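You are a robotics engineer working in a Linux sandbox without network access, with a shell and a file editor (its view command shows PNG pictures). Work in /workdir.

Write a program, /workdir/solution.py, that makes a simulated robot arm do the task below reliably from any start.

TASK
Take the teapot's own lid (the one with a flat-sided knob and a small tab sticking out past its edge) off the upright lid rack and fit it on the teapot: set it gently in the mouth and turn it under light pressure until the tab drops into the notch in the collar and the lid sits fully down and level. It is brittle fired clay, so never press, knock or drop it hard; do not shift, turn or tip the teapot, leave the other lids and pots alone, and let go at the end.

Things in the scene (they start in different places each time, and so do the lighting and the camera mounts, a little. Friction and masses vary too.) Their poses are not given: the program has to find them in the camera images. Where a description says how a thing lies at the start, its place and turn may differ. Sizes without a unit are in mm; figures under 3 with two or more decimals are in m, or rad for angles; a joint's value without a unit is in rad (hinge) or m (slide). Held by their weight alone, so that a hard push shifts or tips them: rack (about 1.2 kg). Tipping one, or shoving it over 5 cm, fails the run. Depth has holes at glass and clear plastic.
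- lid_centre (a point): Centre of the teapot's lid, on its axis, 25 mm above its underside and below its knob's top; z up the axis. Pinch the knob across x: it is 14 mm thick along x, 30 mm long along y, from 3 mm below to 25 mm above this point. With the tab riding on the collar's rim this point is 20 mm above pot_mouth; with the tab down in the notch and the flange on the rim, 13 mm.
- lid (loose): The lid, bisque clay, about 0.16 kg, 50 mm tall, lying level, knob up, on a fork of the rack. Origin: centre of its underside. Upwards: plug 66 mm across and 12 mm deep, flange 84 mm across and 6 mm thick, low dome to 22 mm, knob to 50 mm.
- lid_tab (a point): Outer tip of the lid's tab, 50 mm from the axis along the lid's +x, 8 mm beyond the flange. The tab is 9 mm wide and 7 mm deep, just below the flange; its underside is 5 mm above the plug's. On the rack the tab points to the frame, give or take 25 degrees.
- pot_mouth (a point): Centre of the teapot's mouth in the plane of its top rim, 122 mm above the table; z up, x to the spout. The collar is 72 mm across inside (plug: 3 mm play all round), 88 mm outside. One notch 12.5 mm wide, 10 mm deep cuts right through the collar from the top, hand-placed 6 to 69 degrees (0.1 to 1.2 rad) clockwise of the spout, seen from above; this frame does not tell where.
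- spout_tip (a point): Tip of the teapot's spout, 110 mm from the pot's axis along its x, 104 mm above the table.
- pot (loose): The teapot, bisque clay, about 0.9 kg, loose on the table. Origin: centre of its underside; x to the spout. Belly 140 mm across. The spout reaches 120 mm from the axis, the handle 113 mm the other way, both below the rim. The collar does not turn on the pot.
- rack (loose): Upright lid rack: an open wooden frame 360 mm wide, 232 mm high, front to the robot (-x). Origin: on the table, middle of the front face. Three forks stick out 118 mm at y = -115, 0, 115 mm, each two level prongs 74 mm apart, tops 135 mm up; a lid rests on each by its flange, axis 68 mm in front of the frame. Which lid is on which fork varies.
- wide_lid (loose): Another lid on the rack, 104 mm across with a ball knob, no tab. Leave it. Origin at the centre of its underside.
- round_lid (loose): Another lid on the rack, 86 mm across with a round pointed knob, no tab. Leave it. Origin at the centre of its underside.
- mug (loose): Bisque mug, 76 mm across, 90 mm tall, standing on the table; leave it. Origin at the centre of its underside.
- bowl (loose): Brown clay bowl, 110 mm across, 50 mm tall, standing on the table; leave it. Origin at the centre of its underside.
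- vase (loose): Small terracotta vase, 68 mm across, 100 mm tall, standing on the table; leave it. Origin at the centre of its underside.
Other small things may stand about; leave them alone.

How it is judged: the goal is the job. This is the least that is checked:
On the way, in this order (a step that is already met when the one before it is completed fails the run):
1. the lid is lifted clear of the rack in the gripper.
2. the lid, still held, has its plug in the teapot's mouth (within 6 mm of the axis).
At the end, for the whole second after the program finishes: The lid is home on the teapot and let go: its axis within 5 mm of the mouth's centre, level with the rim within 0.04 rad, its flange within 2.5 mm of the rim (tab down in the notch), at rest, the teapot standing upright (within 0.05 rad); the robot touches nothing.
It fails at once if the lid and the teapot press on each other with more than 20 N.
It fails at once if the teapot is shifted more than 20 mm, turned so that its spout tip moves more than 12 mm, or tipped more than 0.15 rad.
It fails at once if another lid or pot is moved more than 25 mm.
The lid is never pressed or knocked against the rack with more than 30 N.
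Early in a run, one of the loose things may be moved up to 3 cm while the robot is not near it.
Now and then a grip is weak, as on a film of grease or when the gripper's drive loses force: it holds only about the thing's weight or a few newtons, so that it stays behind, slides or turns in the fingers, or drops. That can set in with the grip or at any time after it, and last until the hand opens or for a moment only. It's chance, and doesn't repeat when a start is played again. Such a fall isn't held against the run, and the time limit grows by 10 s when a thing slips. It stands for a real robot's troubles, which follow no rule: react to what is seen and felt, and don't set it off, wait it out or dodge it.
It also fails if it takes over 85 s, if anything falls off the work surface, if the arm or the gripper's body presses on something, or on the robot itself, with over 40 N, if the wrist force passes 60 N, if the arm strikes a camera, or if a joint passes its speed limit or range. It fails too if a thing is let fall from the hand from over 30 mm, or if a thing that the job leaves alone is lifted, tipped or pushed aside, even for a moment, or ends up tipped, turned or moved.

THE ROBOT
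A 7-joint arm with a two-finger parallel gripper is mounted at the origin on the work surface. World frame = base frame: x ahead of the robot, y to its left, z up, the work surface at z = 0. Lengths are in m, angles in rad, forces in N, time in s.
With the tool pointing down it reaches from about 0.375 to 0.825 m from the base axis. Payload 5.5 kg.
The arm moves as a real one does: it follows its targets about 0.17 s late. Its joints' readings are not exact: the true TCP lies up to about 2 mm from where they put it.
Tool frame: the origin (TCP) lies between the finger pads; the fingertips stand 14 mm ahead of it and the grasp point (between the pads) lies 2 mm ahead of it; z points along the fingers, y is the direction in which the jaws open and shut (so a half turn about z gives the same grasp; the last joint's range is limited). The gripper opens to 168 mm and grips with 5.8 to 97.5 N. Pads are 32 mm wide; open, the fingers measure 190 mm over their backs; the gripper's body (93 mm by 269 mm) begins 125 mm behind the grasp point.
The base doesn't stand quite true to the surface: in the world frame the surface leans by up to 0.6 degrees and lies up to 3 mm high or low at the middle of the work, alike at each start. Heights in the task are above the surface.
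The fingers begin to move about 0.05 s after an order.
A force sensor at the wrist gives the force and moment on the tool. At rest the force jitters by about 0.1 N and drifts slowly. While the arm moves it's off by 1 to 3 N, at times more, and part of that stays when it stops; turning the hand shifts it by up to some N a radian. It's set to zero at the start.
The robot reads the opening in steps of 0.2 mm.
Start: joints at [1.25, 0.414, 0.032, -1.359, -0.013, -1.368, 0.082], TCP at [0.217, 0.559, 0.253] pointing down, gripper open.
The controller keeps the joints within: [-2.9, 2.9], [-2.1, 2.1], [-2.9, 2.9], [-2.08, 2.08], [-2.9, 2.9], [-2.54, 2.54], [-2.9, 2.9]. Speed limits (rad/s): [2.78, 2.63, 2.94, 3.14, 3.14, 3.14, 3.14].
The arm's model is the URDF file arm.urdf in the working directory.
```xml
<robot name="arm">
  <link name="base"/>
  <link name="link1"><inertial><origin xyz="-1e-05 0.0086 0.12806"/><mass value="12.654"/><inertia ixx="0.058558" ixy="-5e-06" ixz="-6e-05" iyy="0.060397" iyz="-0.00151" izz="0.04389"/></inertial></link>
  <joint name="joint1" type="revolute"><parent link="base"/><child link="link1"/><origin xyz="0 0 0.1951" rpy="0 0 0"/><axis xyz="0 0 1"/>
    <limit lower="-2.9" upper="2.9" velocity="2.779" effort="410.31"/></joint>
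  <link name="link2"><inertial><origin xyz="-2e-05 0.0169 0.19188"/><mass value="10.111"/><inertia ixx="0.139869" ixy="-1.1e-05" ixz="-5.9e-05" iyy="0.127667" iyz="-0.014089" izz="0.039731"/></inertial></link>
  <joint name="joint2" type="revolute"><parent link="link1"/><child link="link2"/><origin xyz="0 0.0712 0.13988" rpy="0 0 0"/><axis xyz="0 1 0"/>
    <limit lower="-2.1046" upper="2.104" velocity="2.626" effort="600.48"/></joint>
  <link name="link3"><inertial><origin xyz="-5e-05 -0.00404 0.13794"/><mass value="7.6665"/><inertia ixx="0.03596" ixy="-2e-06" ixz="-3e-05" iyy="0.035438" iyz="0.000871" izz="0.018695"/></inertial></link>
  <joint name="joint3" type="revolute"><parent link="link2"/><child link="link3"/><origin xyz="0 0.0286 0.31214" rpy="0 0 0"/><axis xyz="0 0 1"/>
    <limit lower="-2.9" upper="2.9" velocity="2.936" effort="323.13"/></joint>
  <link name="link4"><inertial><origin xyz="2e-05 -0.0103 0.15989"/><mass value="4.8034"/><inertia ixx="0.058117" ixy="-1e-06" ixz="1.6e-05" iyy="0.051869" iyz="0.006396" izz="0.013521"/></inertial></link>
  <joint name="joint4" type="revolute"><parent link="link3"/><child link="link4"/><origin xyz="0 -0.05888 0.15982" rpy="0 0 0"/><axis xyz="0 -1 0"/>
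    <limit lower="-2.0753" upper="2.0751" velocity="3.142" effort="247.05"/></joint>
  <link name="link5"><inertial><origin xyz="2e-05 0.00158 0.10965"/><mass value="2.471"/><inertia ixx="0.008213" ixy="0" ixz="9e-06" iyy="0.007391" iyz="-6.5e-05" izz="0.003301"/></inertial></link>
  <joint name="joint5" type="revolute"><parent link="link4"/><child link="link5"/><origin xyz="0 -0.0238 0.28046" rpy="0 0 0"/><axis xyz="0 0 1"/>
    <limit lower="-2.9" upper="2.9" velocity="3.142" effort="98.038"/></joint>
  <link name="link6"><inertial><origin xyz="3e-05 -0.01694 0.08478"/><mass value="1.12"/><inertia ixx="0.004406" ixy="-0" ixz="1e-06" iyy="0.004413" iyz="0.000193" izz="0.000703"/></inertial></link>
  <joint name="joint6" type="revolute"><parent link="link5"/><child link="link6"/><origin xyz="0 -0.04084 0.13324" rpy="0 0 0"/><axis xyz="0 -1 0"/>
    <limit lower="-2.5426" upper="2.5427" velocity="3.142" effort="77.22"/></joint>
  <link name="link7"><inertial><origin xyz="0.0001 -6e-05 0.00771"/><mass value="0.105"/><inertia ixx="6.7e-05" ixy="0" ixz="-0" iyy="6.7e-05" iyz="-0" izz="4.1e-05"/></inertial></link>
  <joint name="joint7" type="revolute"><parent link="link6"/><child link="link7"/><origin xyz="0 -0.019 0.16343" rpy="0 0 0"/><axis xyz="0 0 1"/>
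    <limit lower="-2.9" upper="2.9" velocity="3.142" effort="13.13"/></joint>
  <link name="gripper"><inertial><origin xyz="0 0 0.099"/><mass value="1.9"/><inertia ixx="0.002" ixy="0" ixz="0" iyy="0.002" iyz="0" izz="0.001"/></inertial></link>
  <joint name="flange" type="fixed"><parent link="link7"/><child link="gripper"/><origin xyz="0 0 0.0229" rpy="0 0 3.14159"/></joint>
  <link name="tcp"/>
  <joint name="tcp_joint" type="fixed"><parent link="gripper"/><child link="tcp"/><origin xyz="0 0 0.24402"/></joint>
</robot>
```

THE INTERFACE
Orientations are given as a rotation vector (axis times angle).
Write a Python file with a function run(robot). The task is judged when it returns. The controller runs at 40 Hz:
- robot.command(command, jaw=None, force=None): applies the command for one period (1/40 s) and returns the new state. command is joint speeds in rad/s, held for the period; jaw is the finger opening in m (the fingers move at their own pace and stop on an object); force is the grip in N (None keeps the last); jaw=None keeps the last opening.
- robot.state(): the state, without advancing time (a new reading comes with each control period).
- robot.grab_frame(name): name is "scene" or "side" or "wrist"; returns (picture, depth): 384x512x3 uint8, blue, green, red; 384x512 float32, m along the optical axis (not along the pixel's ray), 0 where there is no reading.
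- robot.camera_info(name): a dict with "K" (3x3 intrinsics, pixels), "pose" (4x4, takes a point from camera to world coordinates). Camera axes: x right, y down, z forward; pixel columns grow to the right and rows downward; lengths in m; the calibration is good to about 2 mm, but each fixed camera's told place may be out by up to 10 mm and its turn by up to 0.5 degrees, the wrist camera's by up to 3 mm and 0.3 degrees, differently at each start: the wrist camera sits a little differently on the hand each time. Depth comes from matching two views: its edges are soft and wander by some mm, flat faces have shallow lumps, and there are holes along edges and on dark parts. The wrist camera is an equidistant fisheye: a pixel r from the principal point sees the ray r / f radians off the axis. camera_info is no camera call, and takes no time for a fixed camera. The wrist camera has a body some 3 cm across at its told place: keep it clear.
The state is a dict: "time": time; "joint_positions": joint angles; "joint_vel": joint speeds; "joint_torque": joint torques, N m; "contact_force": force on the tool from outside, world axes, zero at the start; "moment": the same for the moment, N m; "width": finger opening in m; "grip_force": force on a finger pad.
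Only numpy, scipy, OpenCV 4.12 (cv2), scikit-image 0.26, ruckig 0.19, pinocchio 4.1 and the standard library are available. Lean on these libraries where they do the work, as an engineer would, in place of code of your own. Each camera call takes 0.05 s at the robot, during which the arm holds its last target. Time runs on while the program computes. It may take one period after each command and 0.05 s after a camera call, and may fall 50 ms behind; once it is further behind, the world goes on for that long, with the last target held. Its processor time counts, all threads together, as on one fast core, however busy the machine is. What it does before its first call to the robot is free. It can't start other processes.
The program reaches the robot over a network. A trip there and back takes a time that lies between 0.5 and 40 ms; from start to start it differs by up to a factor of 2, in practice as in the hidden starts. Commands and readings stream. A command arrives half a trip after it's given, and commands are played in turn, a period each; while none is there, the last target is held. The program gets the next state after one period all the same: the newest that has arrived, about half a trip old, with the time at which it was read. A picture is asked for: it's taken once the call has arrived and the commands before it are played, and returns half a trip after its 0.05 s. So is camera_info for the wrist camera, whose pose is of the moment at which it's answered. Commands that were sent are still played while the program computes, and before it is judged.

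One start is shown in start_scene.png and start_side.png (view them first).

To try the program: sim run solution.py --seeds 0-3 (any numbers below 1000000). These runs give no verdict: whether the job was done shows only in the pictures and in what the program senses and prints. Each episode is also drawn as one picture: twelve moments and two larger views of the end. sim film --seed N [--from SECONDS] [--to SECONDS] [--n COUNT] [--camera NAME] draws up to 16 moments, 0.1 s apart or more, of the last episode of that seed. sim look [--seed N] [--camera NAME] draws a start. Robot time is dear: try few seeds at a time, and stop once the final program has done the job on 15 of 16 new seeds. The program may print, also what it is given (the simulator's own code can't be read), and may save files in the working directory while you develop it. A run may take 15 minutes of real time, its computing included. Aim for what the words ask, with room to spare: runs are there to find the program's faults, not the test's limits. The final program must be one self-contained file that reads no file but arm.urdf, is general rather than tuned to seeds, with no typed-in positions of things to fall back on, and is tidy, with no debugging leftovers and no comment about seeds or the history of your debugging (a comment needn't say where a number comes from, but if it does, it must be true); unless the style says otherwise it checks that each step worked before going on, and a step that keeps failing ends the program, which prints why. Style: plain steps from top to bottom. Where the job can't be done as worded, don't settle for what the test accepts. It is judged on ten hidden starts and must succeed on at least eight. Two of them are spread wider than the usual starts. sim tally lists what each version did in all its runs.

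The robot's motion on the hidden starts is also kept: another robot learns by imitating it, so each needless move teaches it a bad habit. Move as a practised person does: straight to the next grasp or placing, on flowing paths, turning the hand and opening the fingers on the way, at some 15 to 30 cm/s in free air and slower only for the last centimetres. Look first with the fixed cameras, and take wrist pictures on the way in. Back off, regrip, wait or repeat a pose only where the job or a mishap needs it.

```bash
cd /workdir; ls -la; sim --help; nproc
```

View /workdir/start_scene.png

View /workdir/start_side.png

```text
total 532
drwxr-xr-x  3 agent agent   4096 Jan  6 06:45 .
drwxr-xr-x 23 root  root    4096 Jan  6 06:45 ..
-rw-r--r--  1 agent agent   3487 Jan  1  1970 arm.urdf
drwxr-xr-x  2 agent agent   4096 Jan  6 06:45 pics
-rw-r--r--  1 agent agent 271725 Jan  1  1970 start_scene.png
-rw-r--r--  1 agent agent 253660 Jan  1  1970 start_side.png
usage: sim [-h] {run,look,film,tally} ...

positional arguments:
  {run,look,film,tally}

options:
  -h, --help            show this help message and exit
4
```

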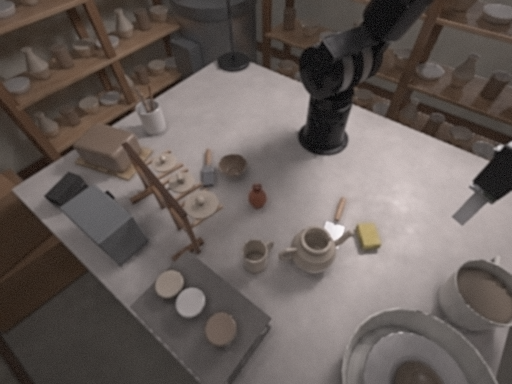

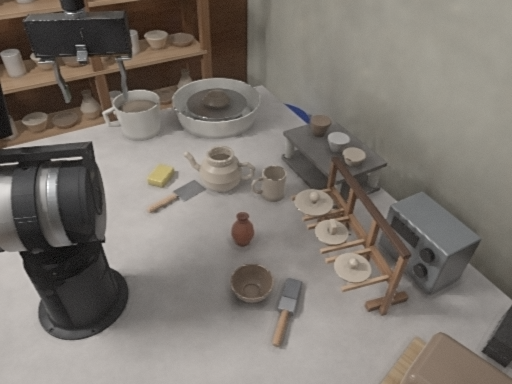

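```bash
cd /workdir; for c in run look film tally; do sim $c --help; done; ls pics; cat arm.urdf | head -5; python3 -c "import matplotlib; print(matplotlib.__version__)"; python3 --version
```

```bash
cd /workdir; mkdir -p data; cat > cap.py <<'E'
import numpy as np, pickle, time, os
def run(robot):
    out={}
    print(robot.state())
    for n in ("scene","side","wrist"):
        out[n]=(robot.grab_frame(n),robot.camera_info(n))
        print(n,out[n][1],robot.state()['time'])
    out['state']=robot.state()
    k=len([f for f in os.listdir('data') if f.startswith('cap')])
    pickle.dump(out,open('data/cap%d_%d.pkl'%(k,os.getpid()),'wb'))
E
time sim run cap.py --seeds 0-3; ls data pics
```

```text
usage: sim run [-h] [--seeds SEEDS] [--film] program

positional arguments:
  program

options:
  -h, --help     show this help message and exit
  --seeds SEEDS
  --film
usage: sim look [-h] [--seed SEED] [--camera CAMERA]

options:
  -h, --help       show this help message and exit
  --seed SEED
  --camera CAMERA
usage: sim film [-h] [--seed SEED] [--from START] [--to STOP] [--n N]
                [--camera CAMERA]

options:
  -h, --help       show this help message and exit
  --seed SEED
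  --from START
  --to STOP
  --n N
  --camera CAMERA
usage: sim tally [-h] [program]

positional arguments:
  program

options:
  -h, --help  show this help message and exit
<robot name="arm">
  <link name="base"/>
  <link name="link1"><inertial><origin xyz="-1e-05 0.0086 0.12806"/><mass value="12.654"/><inertia ixx="0.058558" ixy="-5e-06" ixz="-6e-05" iyy="0.060397" iyz="-0.00151" izz="0.04389"/></inertial></link>
  <joint name="joint1" type="revolute"><parent link="base"/><child link="link1"/><origin xyz="0 0 0.1951" rpy="0 0 0"/><axis xyz="0 0 1"/>
    <limit lower="-2.9" upper="2.9" velocity="2.779" effort="410.31"/></joint>
Python 3.13.15
Traceback (most recent call last):
  File "<string>", line 1, in <module>
    import matplotlib; print(matplotlib.__version__)
    ^^^^^^^^^^^^^^^^^
ModuleNotFoundError: No module named 'matplotlib'
```

```text
seed 0: ran (1.47 s)
  peaks (forces smoothed over 0.04 s; joint_speed as a share of its limit): {'wrist_N': 0.07, 'joint_speed': 0.0}
  printed:
    {'time': 0.0, 'joint_positions': array([ 1.24948817,  0.41455301,  0.03217644, -1.35974902, -0.01312366,
           -1.36843566,  0.08152628]), 'joint_vel': array([-1.42092842e-03, -7.07829192e-04, -1.24895549e-03, -5.10206506e-04,
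            5.54114603e-04,  2.67854017e-03,  7.90581026e-05]), 'joint_torque': array([-2.58440468e-01, -8.91864298e+01, -3.61642024e+00,  2.90424306e+01,
           -2.19254006e+00, -3.23878452e-03,  3.21037516e-02]), 'contact_force': array([0., 0., 0.]), 'moment': array([-0.00212999, -0.00137776, -0.00320384]), 'grip_force': 0.0, 'width': 0.16769}
    scene {'K': array([[292.01006513,   0.        , 258.89086755],
           [  0.        , 292.01006513, 195.78863753],
           [  0.        ,   0.        ,   1.        ]]), 'pose': array([[-0.62458602,  0.6548259 , -0.42555298,  0.89056477],
           [ 0.78088259,  0.5311335 , -0.32881542,  0.36792117],
           [ 0.01070859, -0.53768044, -0.84308071,  0.89318831],
           [ 0.        ,  0.        ,  0.        ,  1.        ]])} 0.0583
    side {'K': array([[417.80379977,   0.        , 253.85887501],
           [  0.        , 417.80379977, 192.44409661],
           [  0.        ,   0.        ,   1.        ]]), 'pose': array([[ 0.87461287, -0.31336496,  0.36993881,  0.07114664],
           [-0.48482013, -0.56739332,  0.66559316, -0.74164674],
           [ 0.00132723, -0.76149013, -0.64817514,  0.87579869],
           [ 0.        ,  0.        ,  0.        ,  1.        ]])} 0.1167
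    wrist {'K': array([[297.31863964,   0.        , 258.64025655],
           [  0.        , 297.31863964, 191.68134682],
           [  0.        ,   0.        ,   1.        ]]), 'pose': array([[ 9.32242036e-01, -3.53607991e-01, -7.67214110e-02,
             2.63950198e-01],
           [-3.61835199e-01, -9.11204810e-01, -1.96929134e-01,
             6.21910821e-01],
           [-2.73203275e-04,  2.11346124e-01, -9.77411245e-01,
             4.75230666e-01],
           [ 0.00000000e+00,  0.00000000e+00,  0.00000000e+00,
             1.00000000e+00]])} 0.175
seed 1: ran (1.47 s)
  peaks (forces smoothed over 0.04 s; joint_speed as a share of its limit): {'wrist_N': 0.07, 'joint_speed': 0.0}
  printed:
    {'time': 0.0, 'joint_positions': array([ 1.249505  ,  0.41456843,  0.03215297, -1.35976577, -0.01311891,
           -1.36839115,  0.08149302]), 'joint_vel': array([-0.00120197, -0.00015176,  0.00160777,  0.00078514,  0.00074207,
            0.00154198,  0.00050804]), 'joint_torque': array([-2.53749081e-01, -8.91515214e+01, -3.59963852e+00,  2.90839851e+01,
           -2.16144412e+00,  1.01684748e-02,  3.15571804e-02]), 'contact_force': array([0., 0., 0.]), 'moment': array([ 0.00316158, -0.00723356,  0.00214012]), 'grip_force': 0.0, 'width': 0.16769}
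    scene {'K': array([[292.01006513,   0.        , 258.89086755],
           [  0.        , 292.01006513, 195.78863753],
           [  0.        ,   0.        ,   1.        ]]), 'pose': array([[-0.58251175,  0.68287385, -0.44086661,  0.8949549 ],
           [ 0.81279733,  0.49361892, -0.30935556,  0.34758627],
           [ 0.00636928, -0.53853846, -0.84257686,  0.85101182],
           [ 0.        ,  0.        ,  0.        ,  1.        ]])} 0.0583
    side {'K': array([[417.80379977,   0.        , 253.85887501],
           [  0.        , 417.80379977, 192.44409661],
           [  0.        ,   0.        ,   1.        ]]), 'pose': array([[ 0.86210981, -0.3484687 ,  0.36788075,  0.07087212],
           [-0.5061797 , -0.5586687 ,  0.65701705, -0.72770206],
           [-0.02342641, -0.75263461, -0.65802154,  0.89066913],
           [ 0.        ,  0.        ,  0.        ,  1.        ]])} 0.1083
    wrist {'K': array([[297.31863964,   0.        , 258.64025655],
           [  0.        , 297.31863964, 191.68134682],
           [  0.        ,   0.        ,   1.        ]]), 'pose': array([[ 9.32242031e-01, -3.53608015e-01, -7.67213607e-02,
             2.63948179e-01],
           [-3.61835213e-01, -9.11204816e-01, -1.96929079e-01,
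             6.21911950e-01],
           [-2.73172375e-04,  2.11346055e-01, -9.77411260e-01,
             4.75228787e-01],
           [ 0.00000000e+00,  0.00000000e+00,  0.00000000e+00,
             1.00000000e+00]])} 0.1667
seed 2: ran (1.47 s)
  peaks (forces smoothed over 0.04 s; joint_speed as a share of its limit): {'wrist_N': 0.07, 'joint_speed': 0.0}
  printed:
    {'time': 0.0, 'joint_positions': array([ 1.24952765,  0.41456901,  0.0321638 , -1.35975059, -0.01313722,
           -1.36837765,  0.08150423]), 'joint_vel': array([ 1.00979877e-03,  4.45661931e-04,  8.88433457e-04, -1.60180904e-03,
            5.57228266e-04,  7.77971827e-04,  4.51865017e-05]), 'joint_torque': array([-2.59070228e-01, -8.91835634e+01, -3.65181184e+00,  2.90420498e+01,
           -2.18297654e+00, -8.69603218e-04, -5.65516846e-03]), 'contact_force': array([0., 0., 0.]), 'moment': array([ 0.00079623,  0.004154  , -0.00226243]), 'grip_force': 0.0, 'width': 0.16769}
    scene {'K': array([[292.01006513,   0.        , 258.89086755],
           [  0.        , 292.01006513, 195.78863753],
           [  0.        ,   0.        ,   1.        ]]), 'pose': array([[-0.62215545,  0.65635421, -0.42675725,  0.90853349],
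           [ 0.78283317,  0.51477535, -0.34954052,  0.37726231],
           [-0.00973828, -0.55154827, -0.83408613,  0.87491478],
           [ 0.        ,  0.        ,  0.        ,  1.        ]])} 0.0583
    side {'K': array([[417.80379977,   0.        , 253.85887501],
           [  0.        , 417.80379977, 192.44409661],
           [  0.        ,   0.        ,   1.        ]]), 'pose': array([[ 0.86284193, -0.33118802,  0.38186163,  0.06832337],
           [-0.50538746, -0.57920553,  0.63961275, -0.72125896],
           [ 0.00934429, -0.74487278, -0.66714109,  0.91312782],
           [ 0.        ,  0.        ,  0.        ,  1.        ]])} 0.1083
    wrist {'K': array([[297.31863964,   0.        , 258.64025655],
           [  0.        , 297.31863964, 191.68134682],
           [  0.        ,   0.        ,   1.        ]]), 'pose': array([[ 9.32242031e-01, -3.53608015e-01, -7.67213607e-02,
             2.63944685e-01],
           [-3.61835213e-01, -9.11204816e-01, -1.96929079e-01,
             6.21915009e-01],
           [-2.73172375e-04,  2.11346055e-01, -9.77411260e-01,
             4.75225785e-01],
           [ 0.00000000e+00,  0.00000000e+00,  0.00000000e+00,
             1.00000000e+00]])} 0.1667
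seed 3: ran (1.47 s)
  peaks (forces smoothed over 0.04 s; joint_speed as a share of its limit): {'wrist_N': 0.07, 'joint_speed': 0.0}
  printed:
    {'time': 0.0, 'joint_positions': array([ 1.24951133,  0.41456598,  0.03214699, -1.3597525 , -0.01309626,
           -1.36840002,  0.08150954]), 'joint_vel': array([ 0.00022821,  0.00074118, -0.00030438, -0.00125318, -0.0001682 ,
           -0.00050564, -0.00015008]), 'joint_torque': array([-2.23629134e-01, -8.91686563e+01, -3.63358656e+00,  2.90101697e+01,
           -2.18388409e+00,  1.93920900e-02,  3.88427062e-02]), 'contact_force': array([0., 0., 0.]), 'moment': array([-0.00210417, -0.00292518, -0.00447311]), 'grip_force': 0.0, 'width': 0.16769}
    scene {'K': array([[292.01006513,   0.        , 258.89086755],
           [  0.        , 292.01006513, 195.78863753],
           [  0.        ,   0.        ,   1.        ]]), 'pose': array([[-0.61190322,  0.66531679, -0.42770085,  0.90906387],
           [ 0.79090609,  0.51027195, -0.33777227,  0.3627283 ],
           [-0.00648182, -0.54495514, -0.83844015,  0.8765084 ],
           [ 0.        ,  0.        ,  0.        ,  1.        ]])} 0.0583
    side {'K': array([[417.80379977,   0.        , 253.85887501],
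           [  0.        , 417.80379977, 192.44409661],
           [  0.        ,   0.        ,   1.        ]]), 'pose': array([[ 0.86409691, -0.32137917,  0.38736541,  0.05061197],
           [-0.50320012, -0.56877409,  0.65060409, -0.71395244],
           [ 0.0112328 , -0.7571073 , -0.65319397,  0.87838734],
           [ 0.        ,  0.        ,  0.        ,  1.        ]])} 0.1167
    wrist {'K': array([[297.31863964,   0.        , 258.64025655],
           [  0.        , 297.31863964, 191.68134682],
           [  0.        ,   0.        ,   1.        ]]), 'pose': array([[ 9.32242036e-01, -3.53607991e-01, -7.67214110e-02,
             2.63948782e-01],
           [-3.61835199e-01, -9.11204810e-01, -1.96929134e-01,
             6.21912706e-01],
           [-2.73203275e-04,  2.11346124e-01, -9.77411245e-01,
             4.75229640e-01],
           [ 0.00000000e+00,  0.00000000e+00,  0.00000000e+00,
             1.00000000e+00]])} 0.175
4 run
data:
cap0_955.pkl
cap1_957.pkl
cap2_956.pkl
cap3_958.pkl

pics:

real	0m11.250s
user	0m0.034s
sys	0m0.008s
```

```bash
cd /workdir; cat > view.py <<'E'
import numpy as np, pickle, cv2, glob
def cloud(d,info,fish=False):
    K=info['K'];T=info['pose']
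    v,u=np.mgrid[:d.shape[0],:d.shape[1]]
    x=(u-K[0,2])/K[0,0];y=(v-K[1,2])/K[1,1]
    if fish:
        r=np.hypot(x,y)+1e-9;s=np.tan(np.minimum(r,1.5))/r;x=x*s;y=y*s
    P=np.stack([x*d,y*d,d],-1)
    return P@T[:3,:3].T+T[:3,3]
def top(P,col,ok,x0=0.2,x1=1.0,y0=-0.55,y1=0.45,res=0.0015):
    H=int((x1-x0)/res);W=int((y1-y0)/res)
    im=np.zeros((H,W,3),np.uint8);hm=np.zeros((H,W,3),np.uint8)
    p=P[ok];c=col[ok];m=p[:,2]<0.3;p=p[m];c=c[m];o=np.argsort(p[:,2]);p=p[o];c=c[o]
    i=((x1-p[:,0])/res).astype(int);j=((y1-p[:,1])/res).astype(int)
    m=(i>0)&(i<H-1)&(j>0)&(j<W-1)
    hc=cv2.applyColorMap(np.clip(p[:,2]/0.25*255,0,255).astype(np.uint8)[:,None],cv2.COLORMAP_TURBO)[:,0]
    ii=np.stack([i[m],i[m]+1,i[m],i[m]+1],1).ravel();jj=np.stack([j[m],j[m],j[m]+1,j[m]+1],1).ravel()
    im[ii,jj]=np.repeat(c[m],4,0);hm[ii,jj]=np.repeat(hc[m],4,0)
    return im,hm
if __name__=='__main__':
  for k,f in enumerate(sorted(glob.glob('data/cap*'))):
    D=pickle.load(open(f,'rb'))
    rows=[];tp=[]
    for n in('scene','side'):
        (im,d),info=D[n]
        P=cloud(d,info)
        a,b=top(P,im,d>0,res=0.00125)
        rows.append(np.vstack([cv2.resize(im,(800,600),interpolation=cv2.INTER_CUBIC),b]))
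    cv2.imwrite('data/v%d.png'%k,np.hstack(rows))
  (im,d),info=D['wrist'];cv2.imwrite('data/w.png',np.hstack([im,cv2.applyColorMap(np.clip(d*400,0,255).astype(np.uint8),cv2.COLORMAP_TURBO)]))
E
python3 view.py; ls . pics
```

View /workdir/data/v0.png

View /workdir/data/v1.png

View /workdir/data/w.png

```text
.:
arm.urdf
cap.py
data
pics
start_scene.png
start_side.png
view.py

pics:
```

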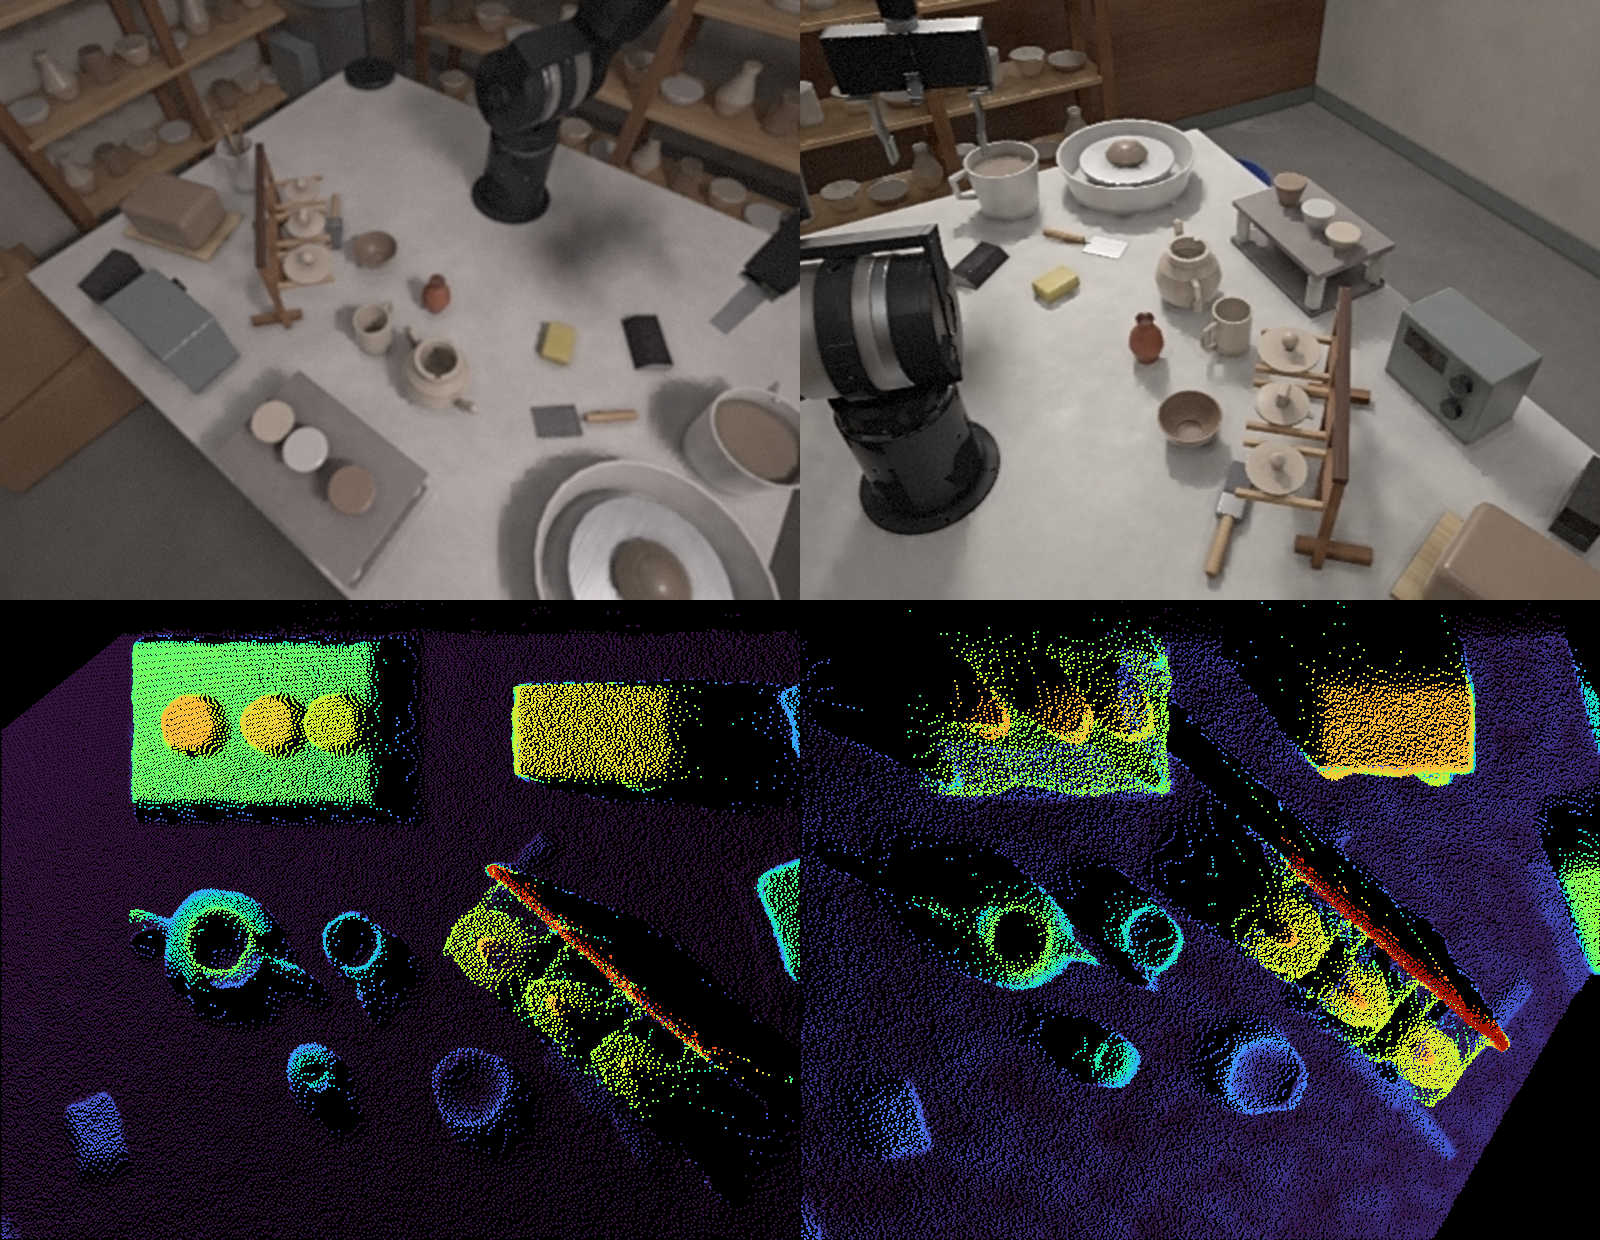

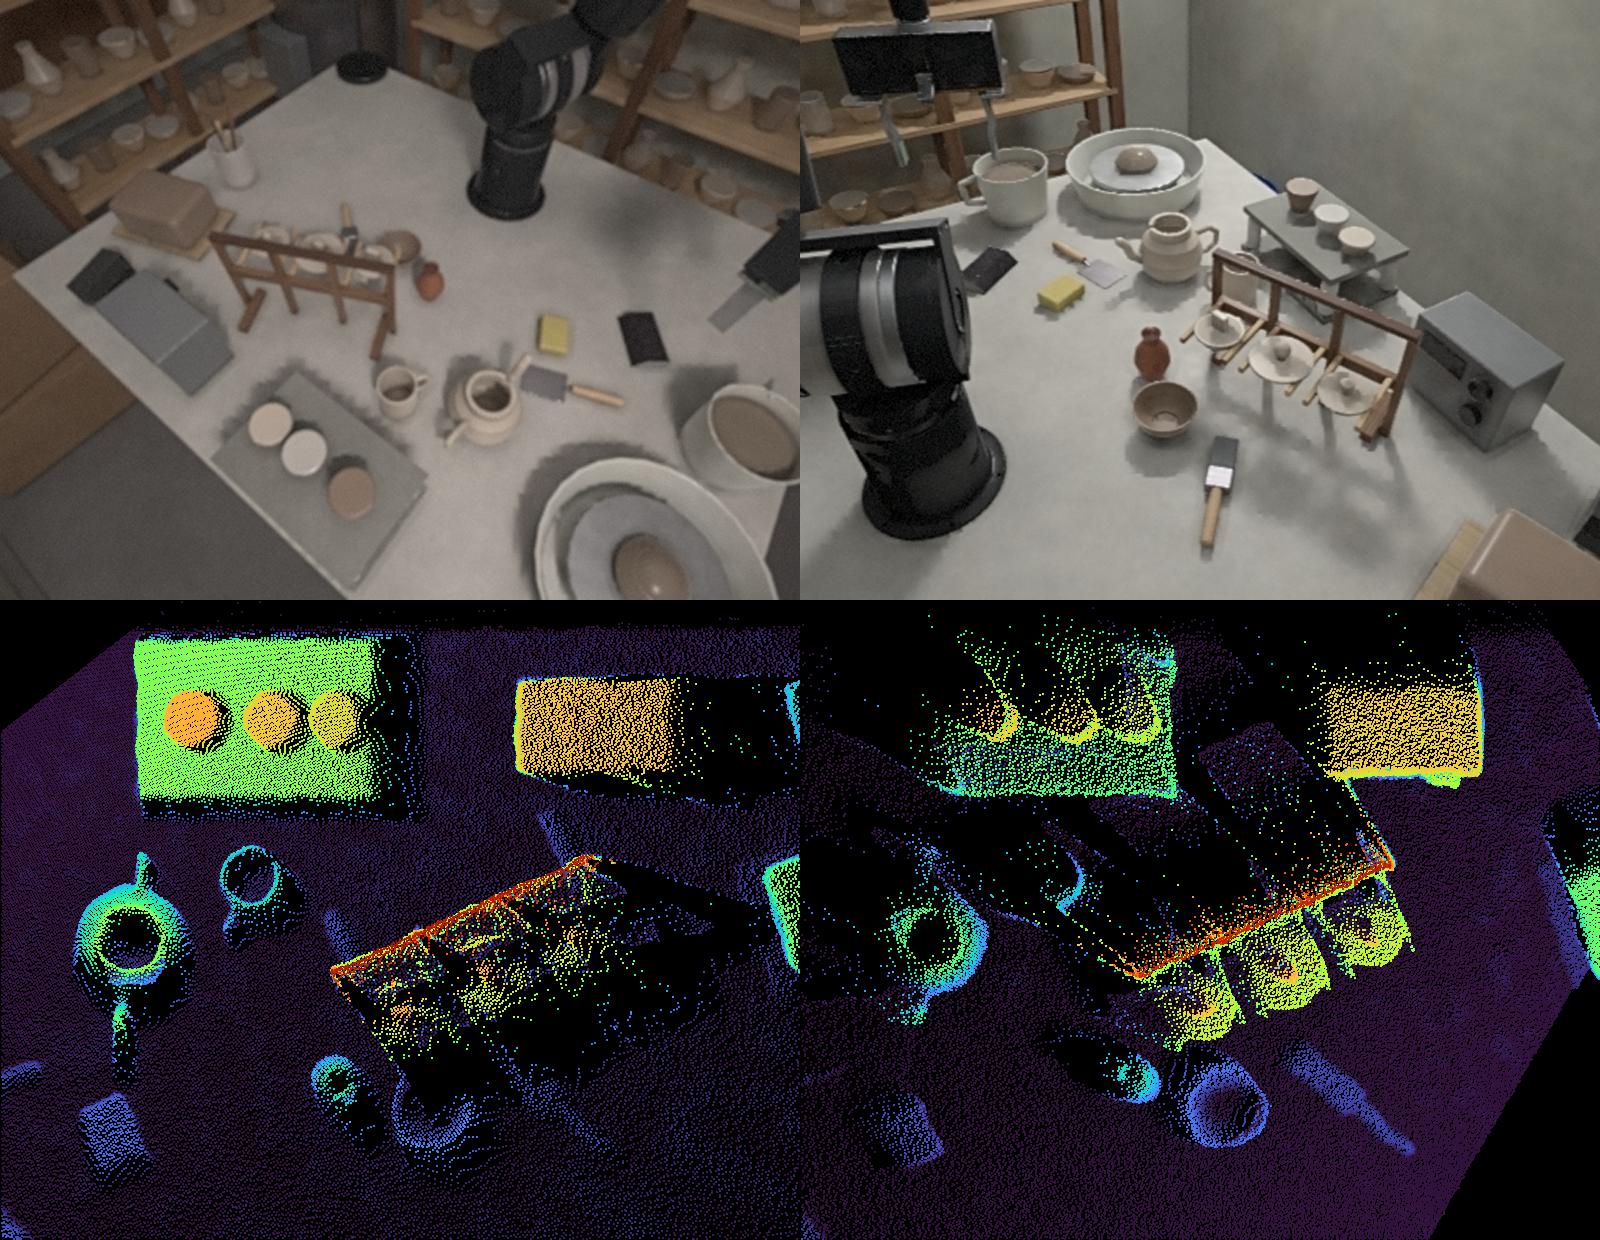

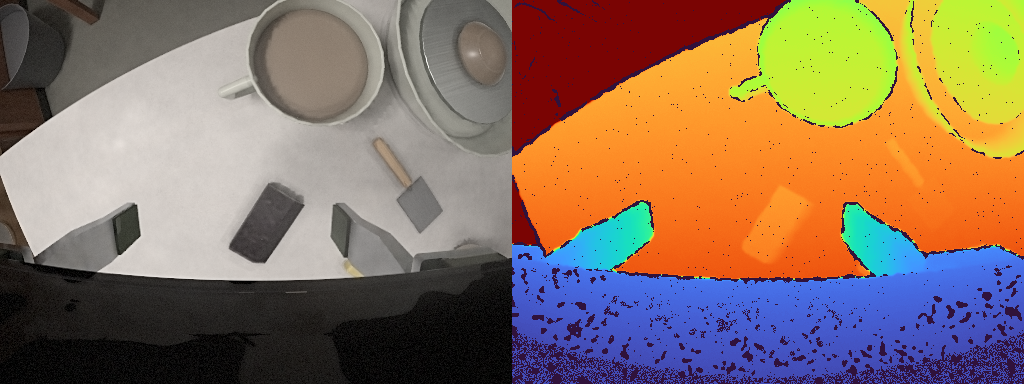

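```bash
cd /workdir; cat > t1.py <<'E'
import numpy as np,pickle,glob,pinocchio as pin
from view import *
np.set_printoptions(precision=4,suppress=True)
m=pin.buildModelFromUrdf('arm.urdf');d=m.createData();f=m.getFrameId('tcp')
for fn in sorted(glob.glob('data/cap*')):
    D=pickle.load(open(fn,'rb'))
    pin.framesForwardKinematics(m,d,D['state']['joint_positions']);T=d.oMf[f].homogeneous
    (im,dp),info=D['wrist']
    C=np.linalg.inv(T)@info['pose']
    P=cloud(dp,dict(K=info['K'],pose=C),True)
    if 'cap0' in fn: print(T);print(C)
    for s in (1,-1):
        k=(dp>0)&(P[...,2]>-0.02)&(P[...,2]<0.02)&(abs(P[...,0])<0.03)&(s*P[...,1]>0.06)&(s*P[...,1]<0.11)
        print(s,np.percentile(P[k],[2,50,98],axis=0).T.ravel())
    for n in('scene','side','wrist'):
        (im,dp),info=D[n];P=cloud(dp,info,n=='wrist')
        k=(dp>0)&(abs(P[...,2])<0.03)&(P[...,0]>0.1)&(P[...,0]<0.9)&(abs(P[...,1])<0.8)
        p=P[k];w=np.ones(len(p),bool)
        for t in(0.015,0.008,0.005,0.004):
            A=np.c_[p[:,0]-0.55,p[:,1],np.ones(len(p))];c=np.linalg.lstsq(A[w],p[w,2],rcond=None)[0];r=p[:,2]-A@c;w=abs(r)<t
        print(n,c,r[w].std())
E
python3 t1.py
```

View /workdir/data/v2.png

View /workdir/data/v3.png

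```text
[[ 0.3623  0.9321 -0.0003  0.2173]
 [ 0.9321 -0.3623 -0.0008  0.559 ]
 [-0.0009 -0.     -1.      0.252 ]
 [ 0.      0.      0.      1.    ]]
[[ 0.0005 -0.9776 -0.2105  0.0753]
 [ 1.      0.0005 -0.0001  0.0207]
 [ 0.0002 -0.2105  0.9776 -0.2233]
 [ 0.      0.      0.      1.    ]]
1 [-0.0195  0.0044  0.0148  0.0843  0.0856  0.0989 -0.0194 -0.0051  0.0172]
-1 [-0.0185  0.0028  0.0142 -0.0976 -0.083  -0.0817 -0.0194 -0.005   0.0158]
scene [-0.0026  0.0059 -0.0057] 0.0018191494695051816
side [0.004  0.0011 0.0066] 0.0019443465189511958
wrist [-0.0012  0.0005 -0.0001] 0.0010687575129384706
1 [-0.0153  0.0074  0.0165  0.0836  0.0849  0.1007 -0.0194 -0.0059  0.0163]
-1 [-0.0172  0.0037  0.0162 -0.0998 -0.0833 -0.0823 -0.0191 -0.0062  0.0155]
scene [-0.0006 -0.005   0.002 ] 0.0018208962768382232
side [ 0.0002 -0.0091 -0.0049] 0.0019220607877055947
wrist [-0.0059  0.001   0.0015] 0.001013621877728869
1 [-0.0199  0.0058  0.0161  0.0837  0.0848  0.0956 -0.0196 -0.0058  0.0146]
-1 [-0.0181  0.0033  0.0157 -0.0944 -0.0819 -0.0807 -0.0197 -0.0069  0.0123]
scene [-0.0093  0.0039  0.0109] 0.001821696625797127
side [-0.0101  0.0028 -0.0043] 0.0019282064162977014
wrist [-0.007   0.0024  0.0031] 0.001072309280740579
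1 [-0.0213  0.0047  0.0151  0.0817  0.0829  0.0955 -0.0192 -0.0054  0.0159]
-1 [-0.0185  0.0032  0.0147 -0.0998 -0.0851 -0.0838 -0.0194 -0.0055  0.0141]
scene [-0.0012  0.0022 -0.0065] 0.0018134532331094421
side [-0.0048 -0.003  -0.006 ] 0.0019728579129618205
wrist [-0.0047  0.0006  0.0009] 0.0010793701891508845
```

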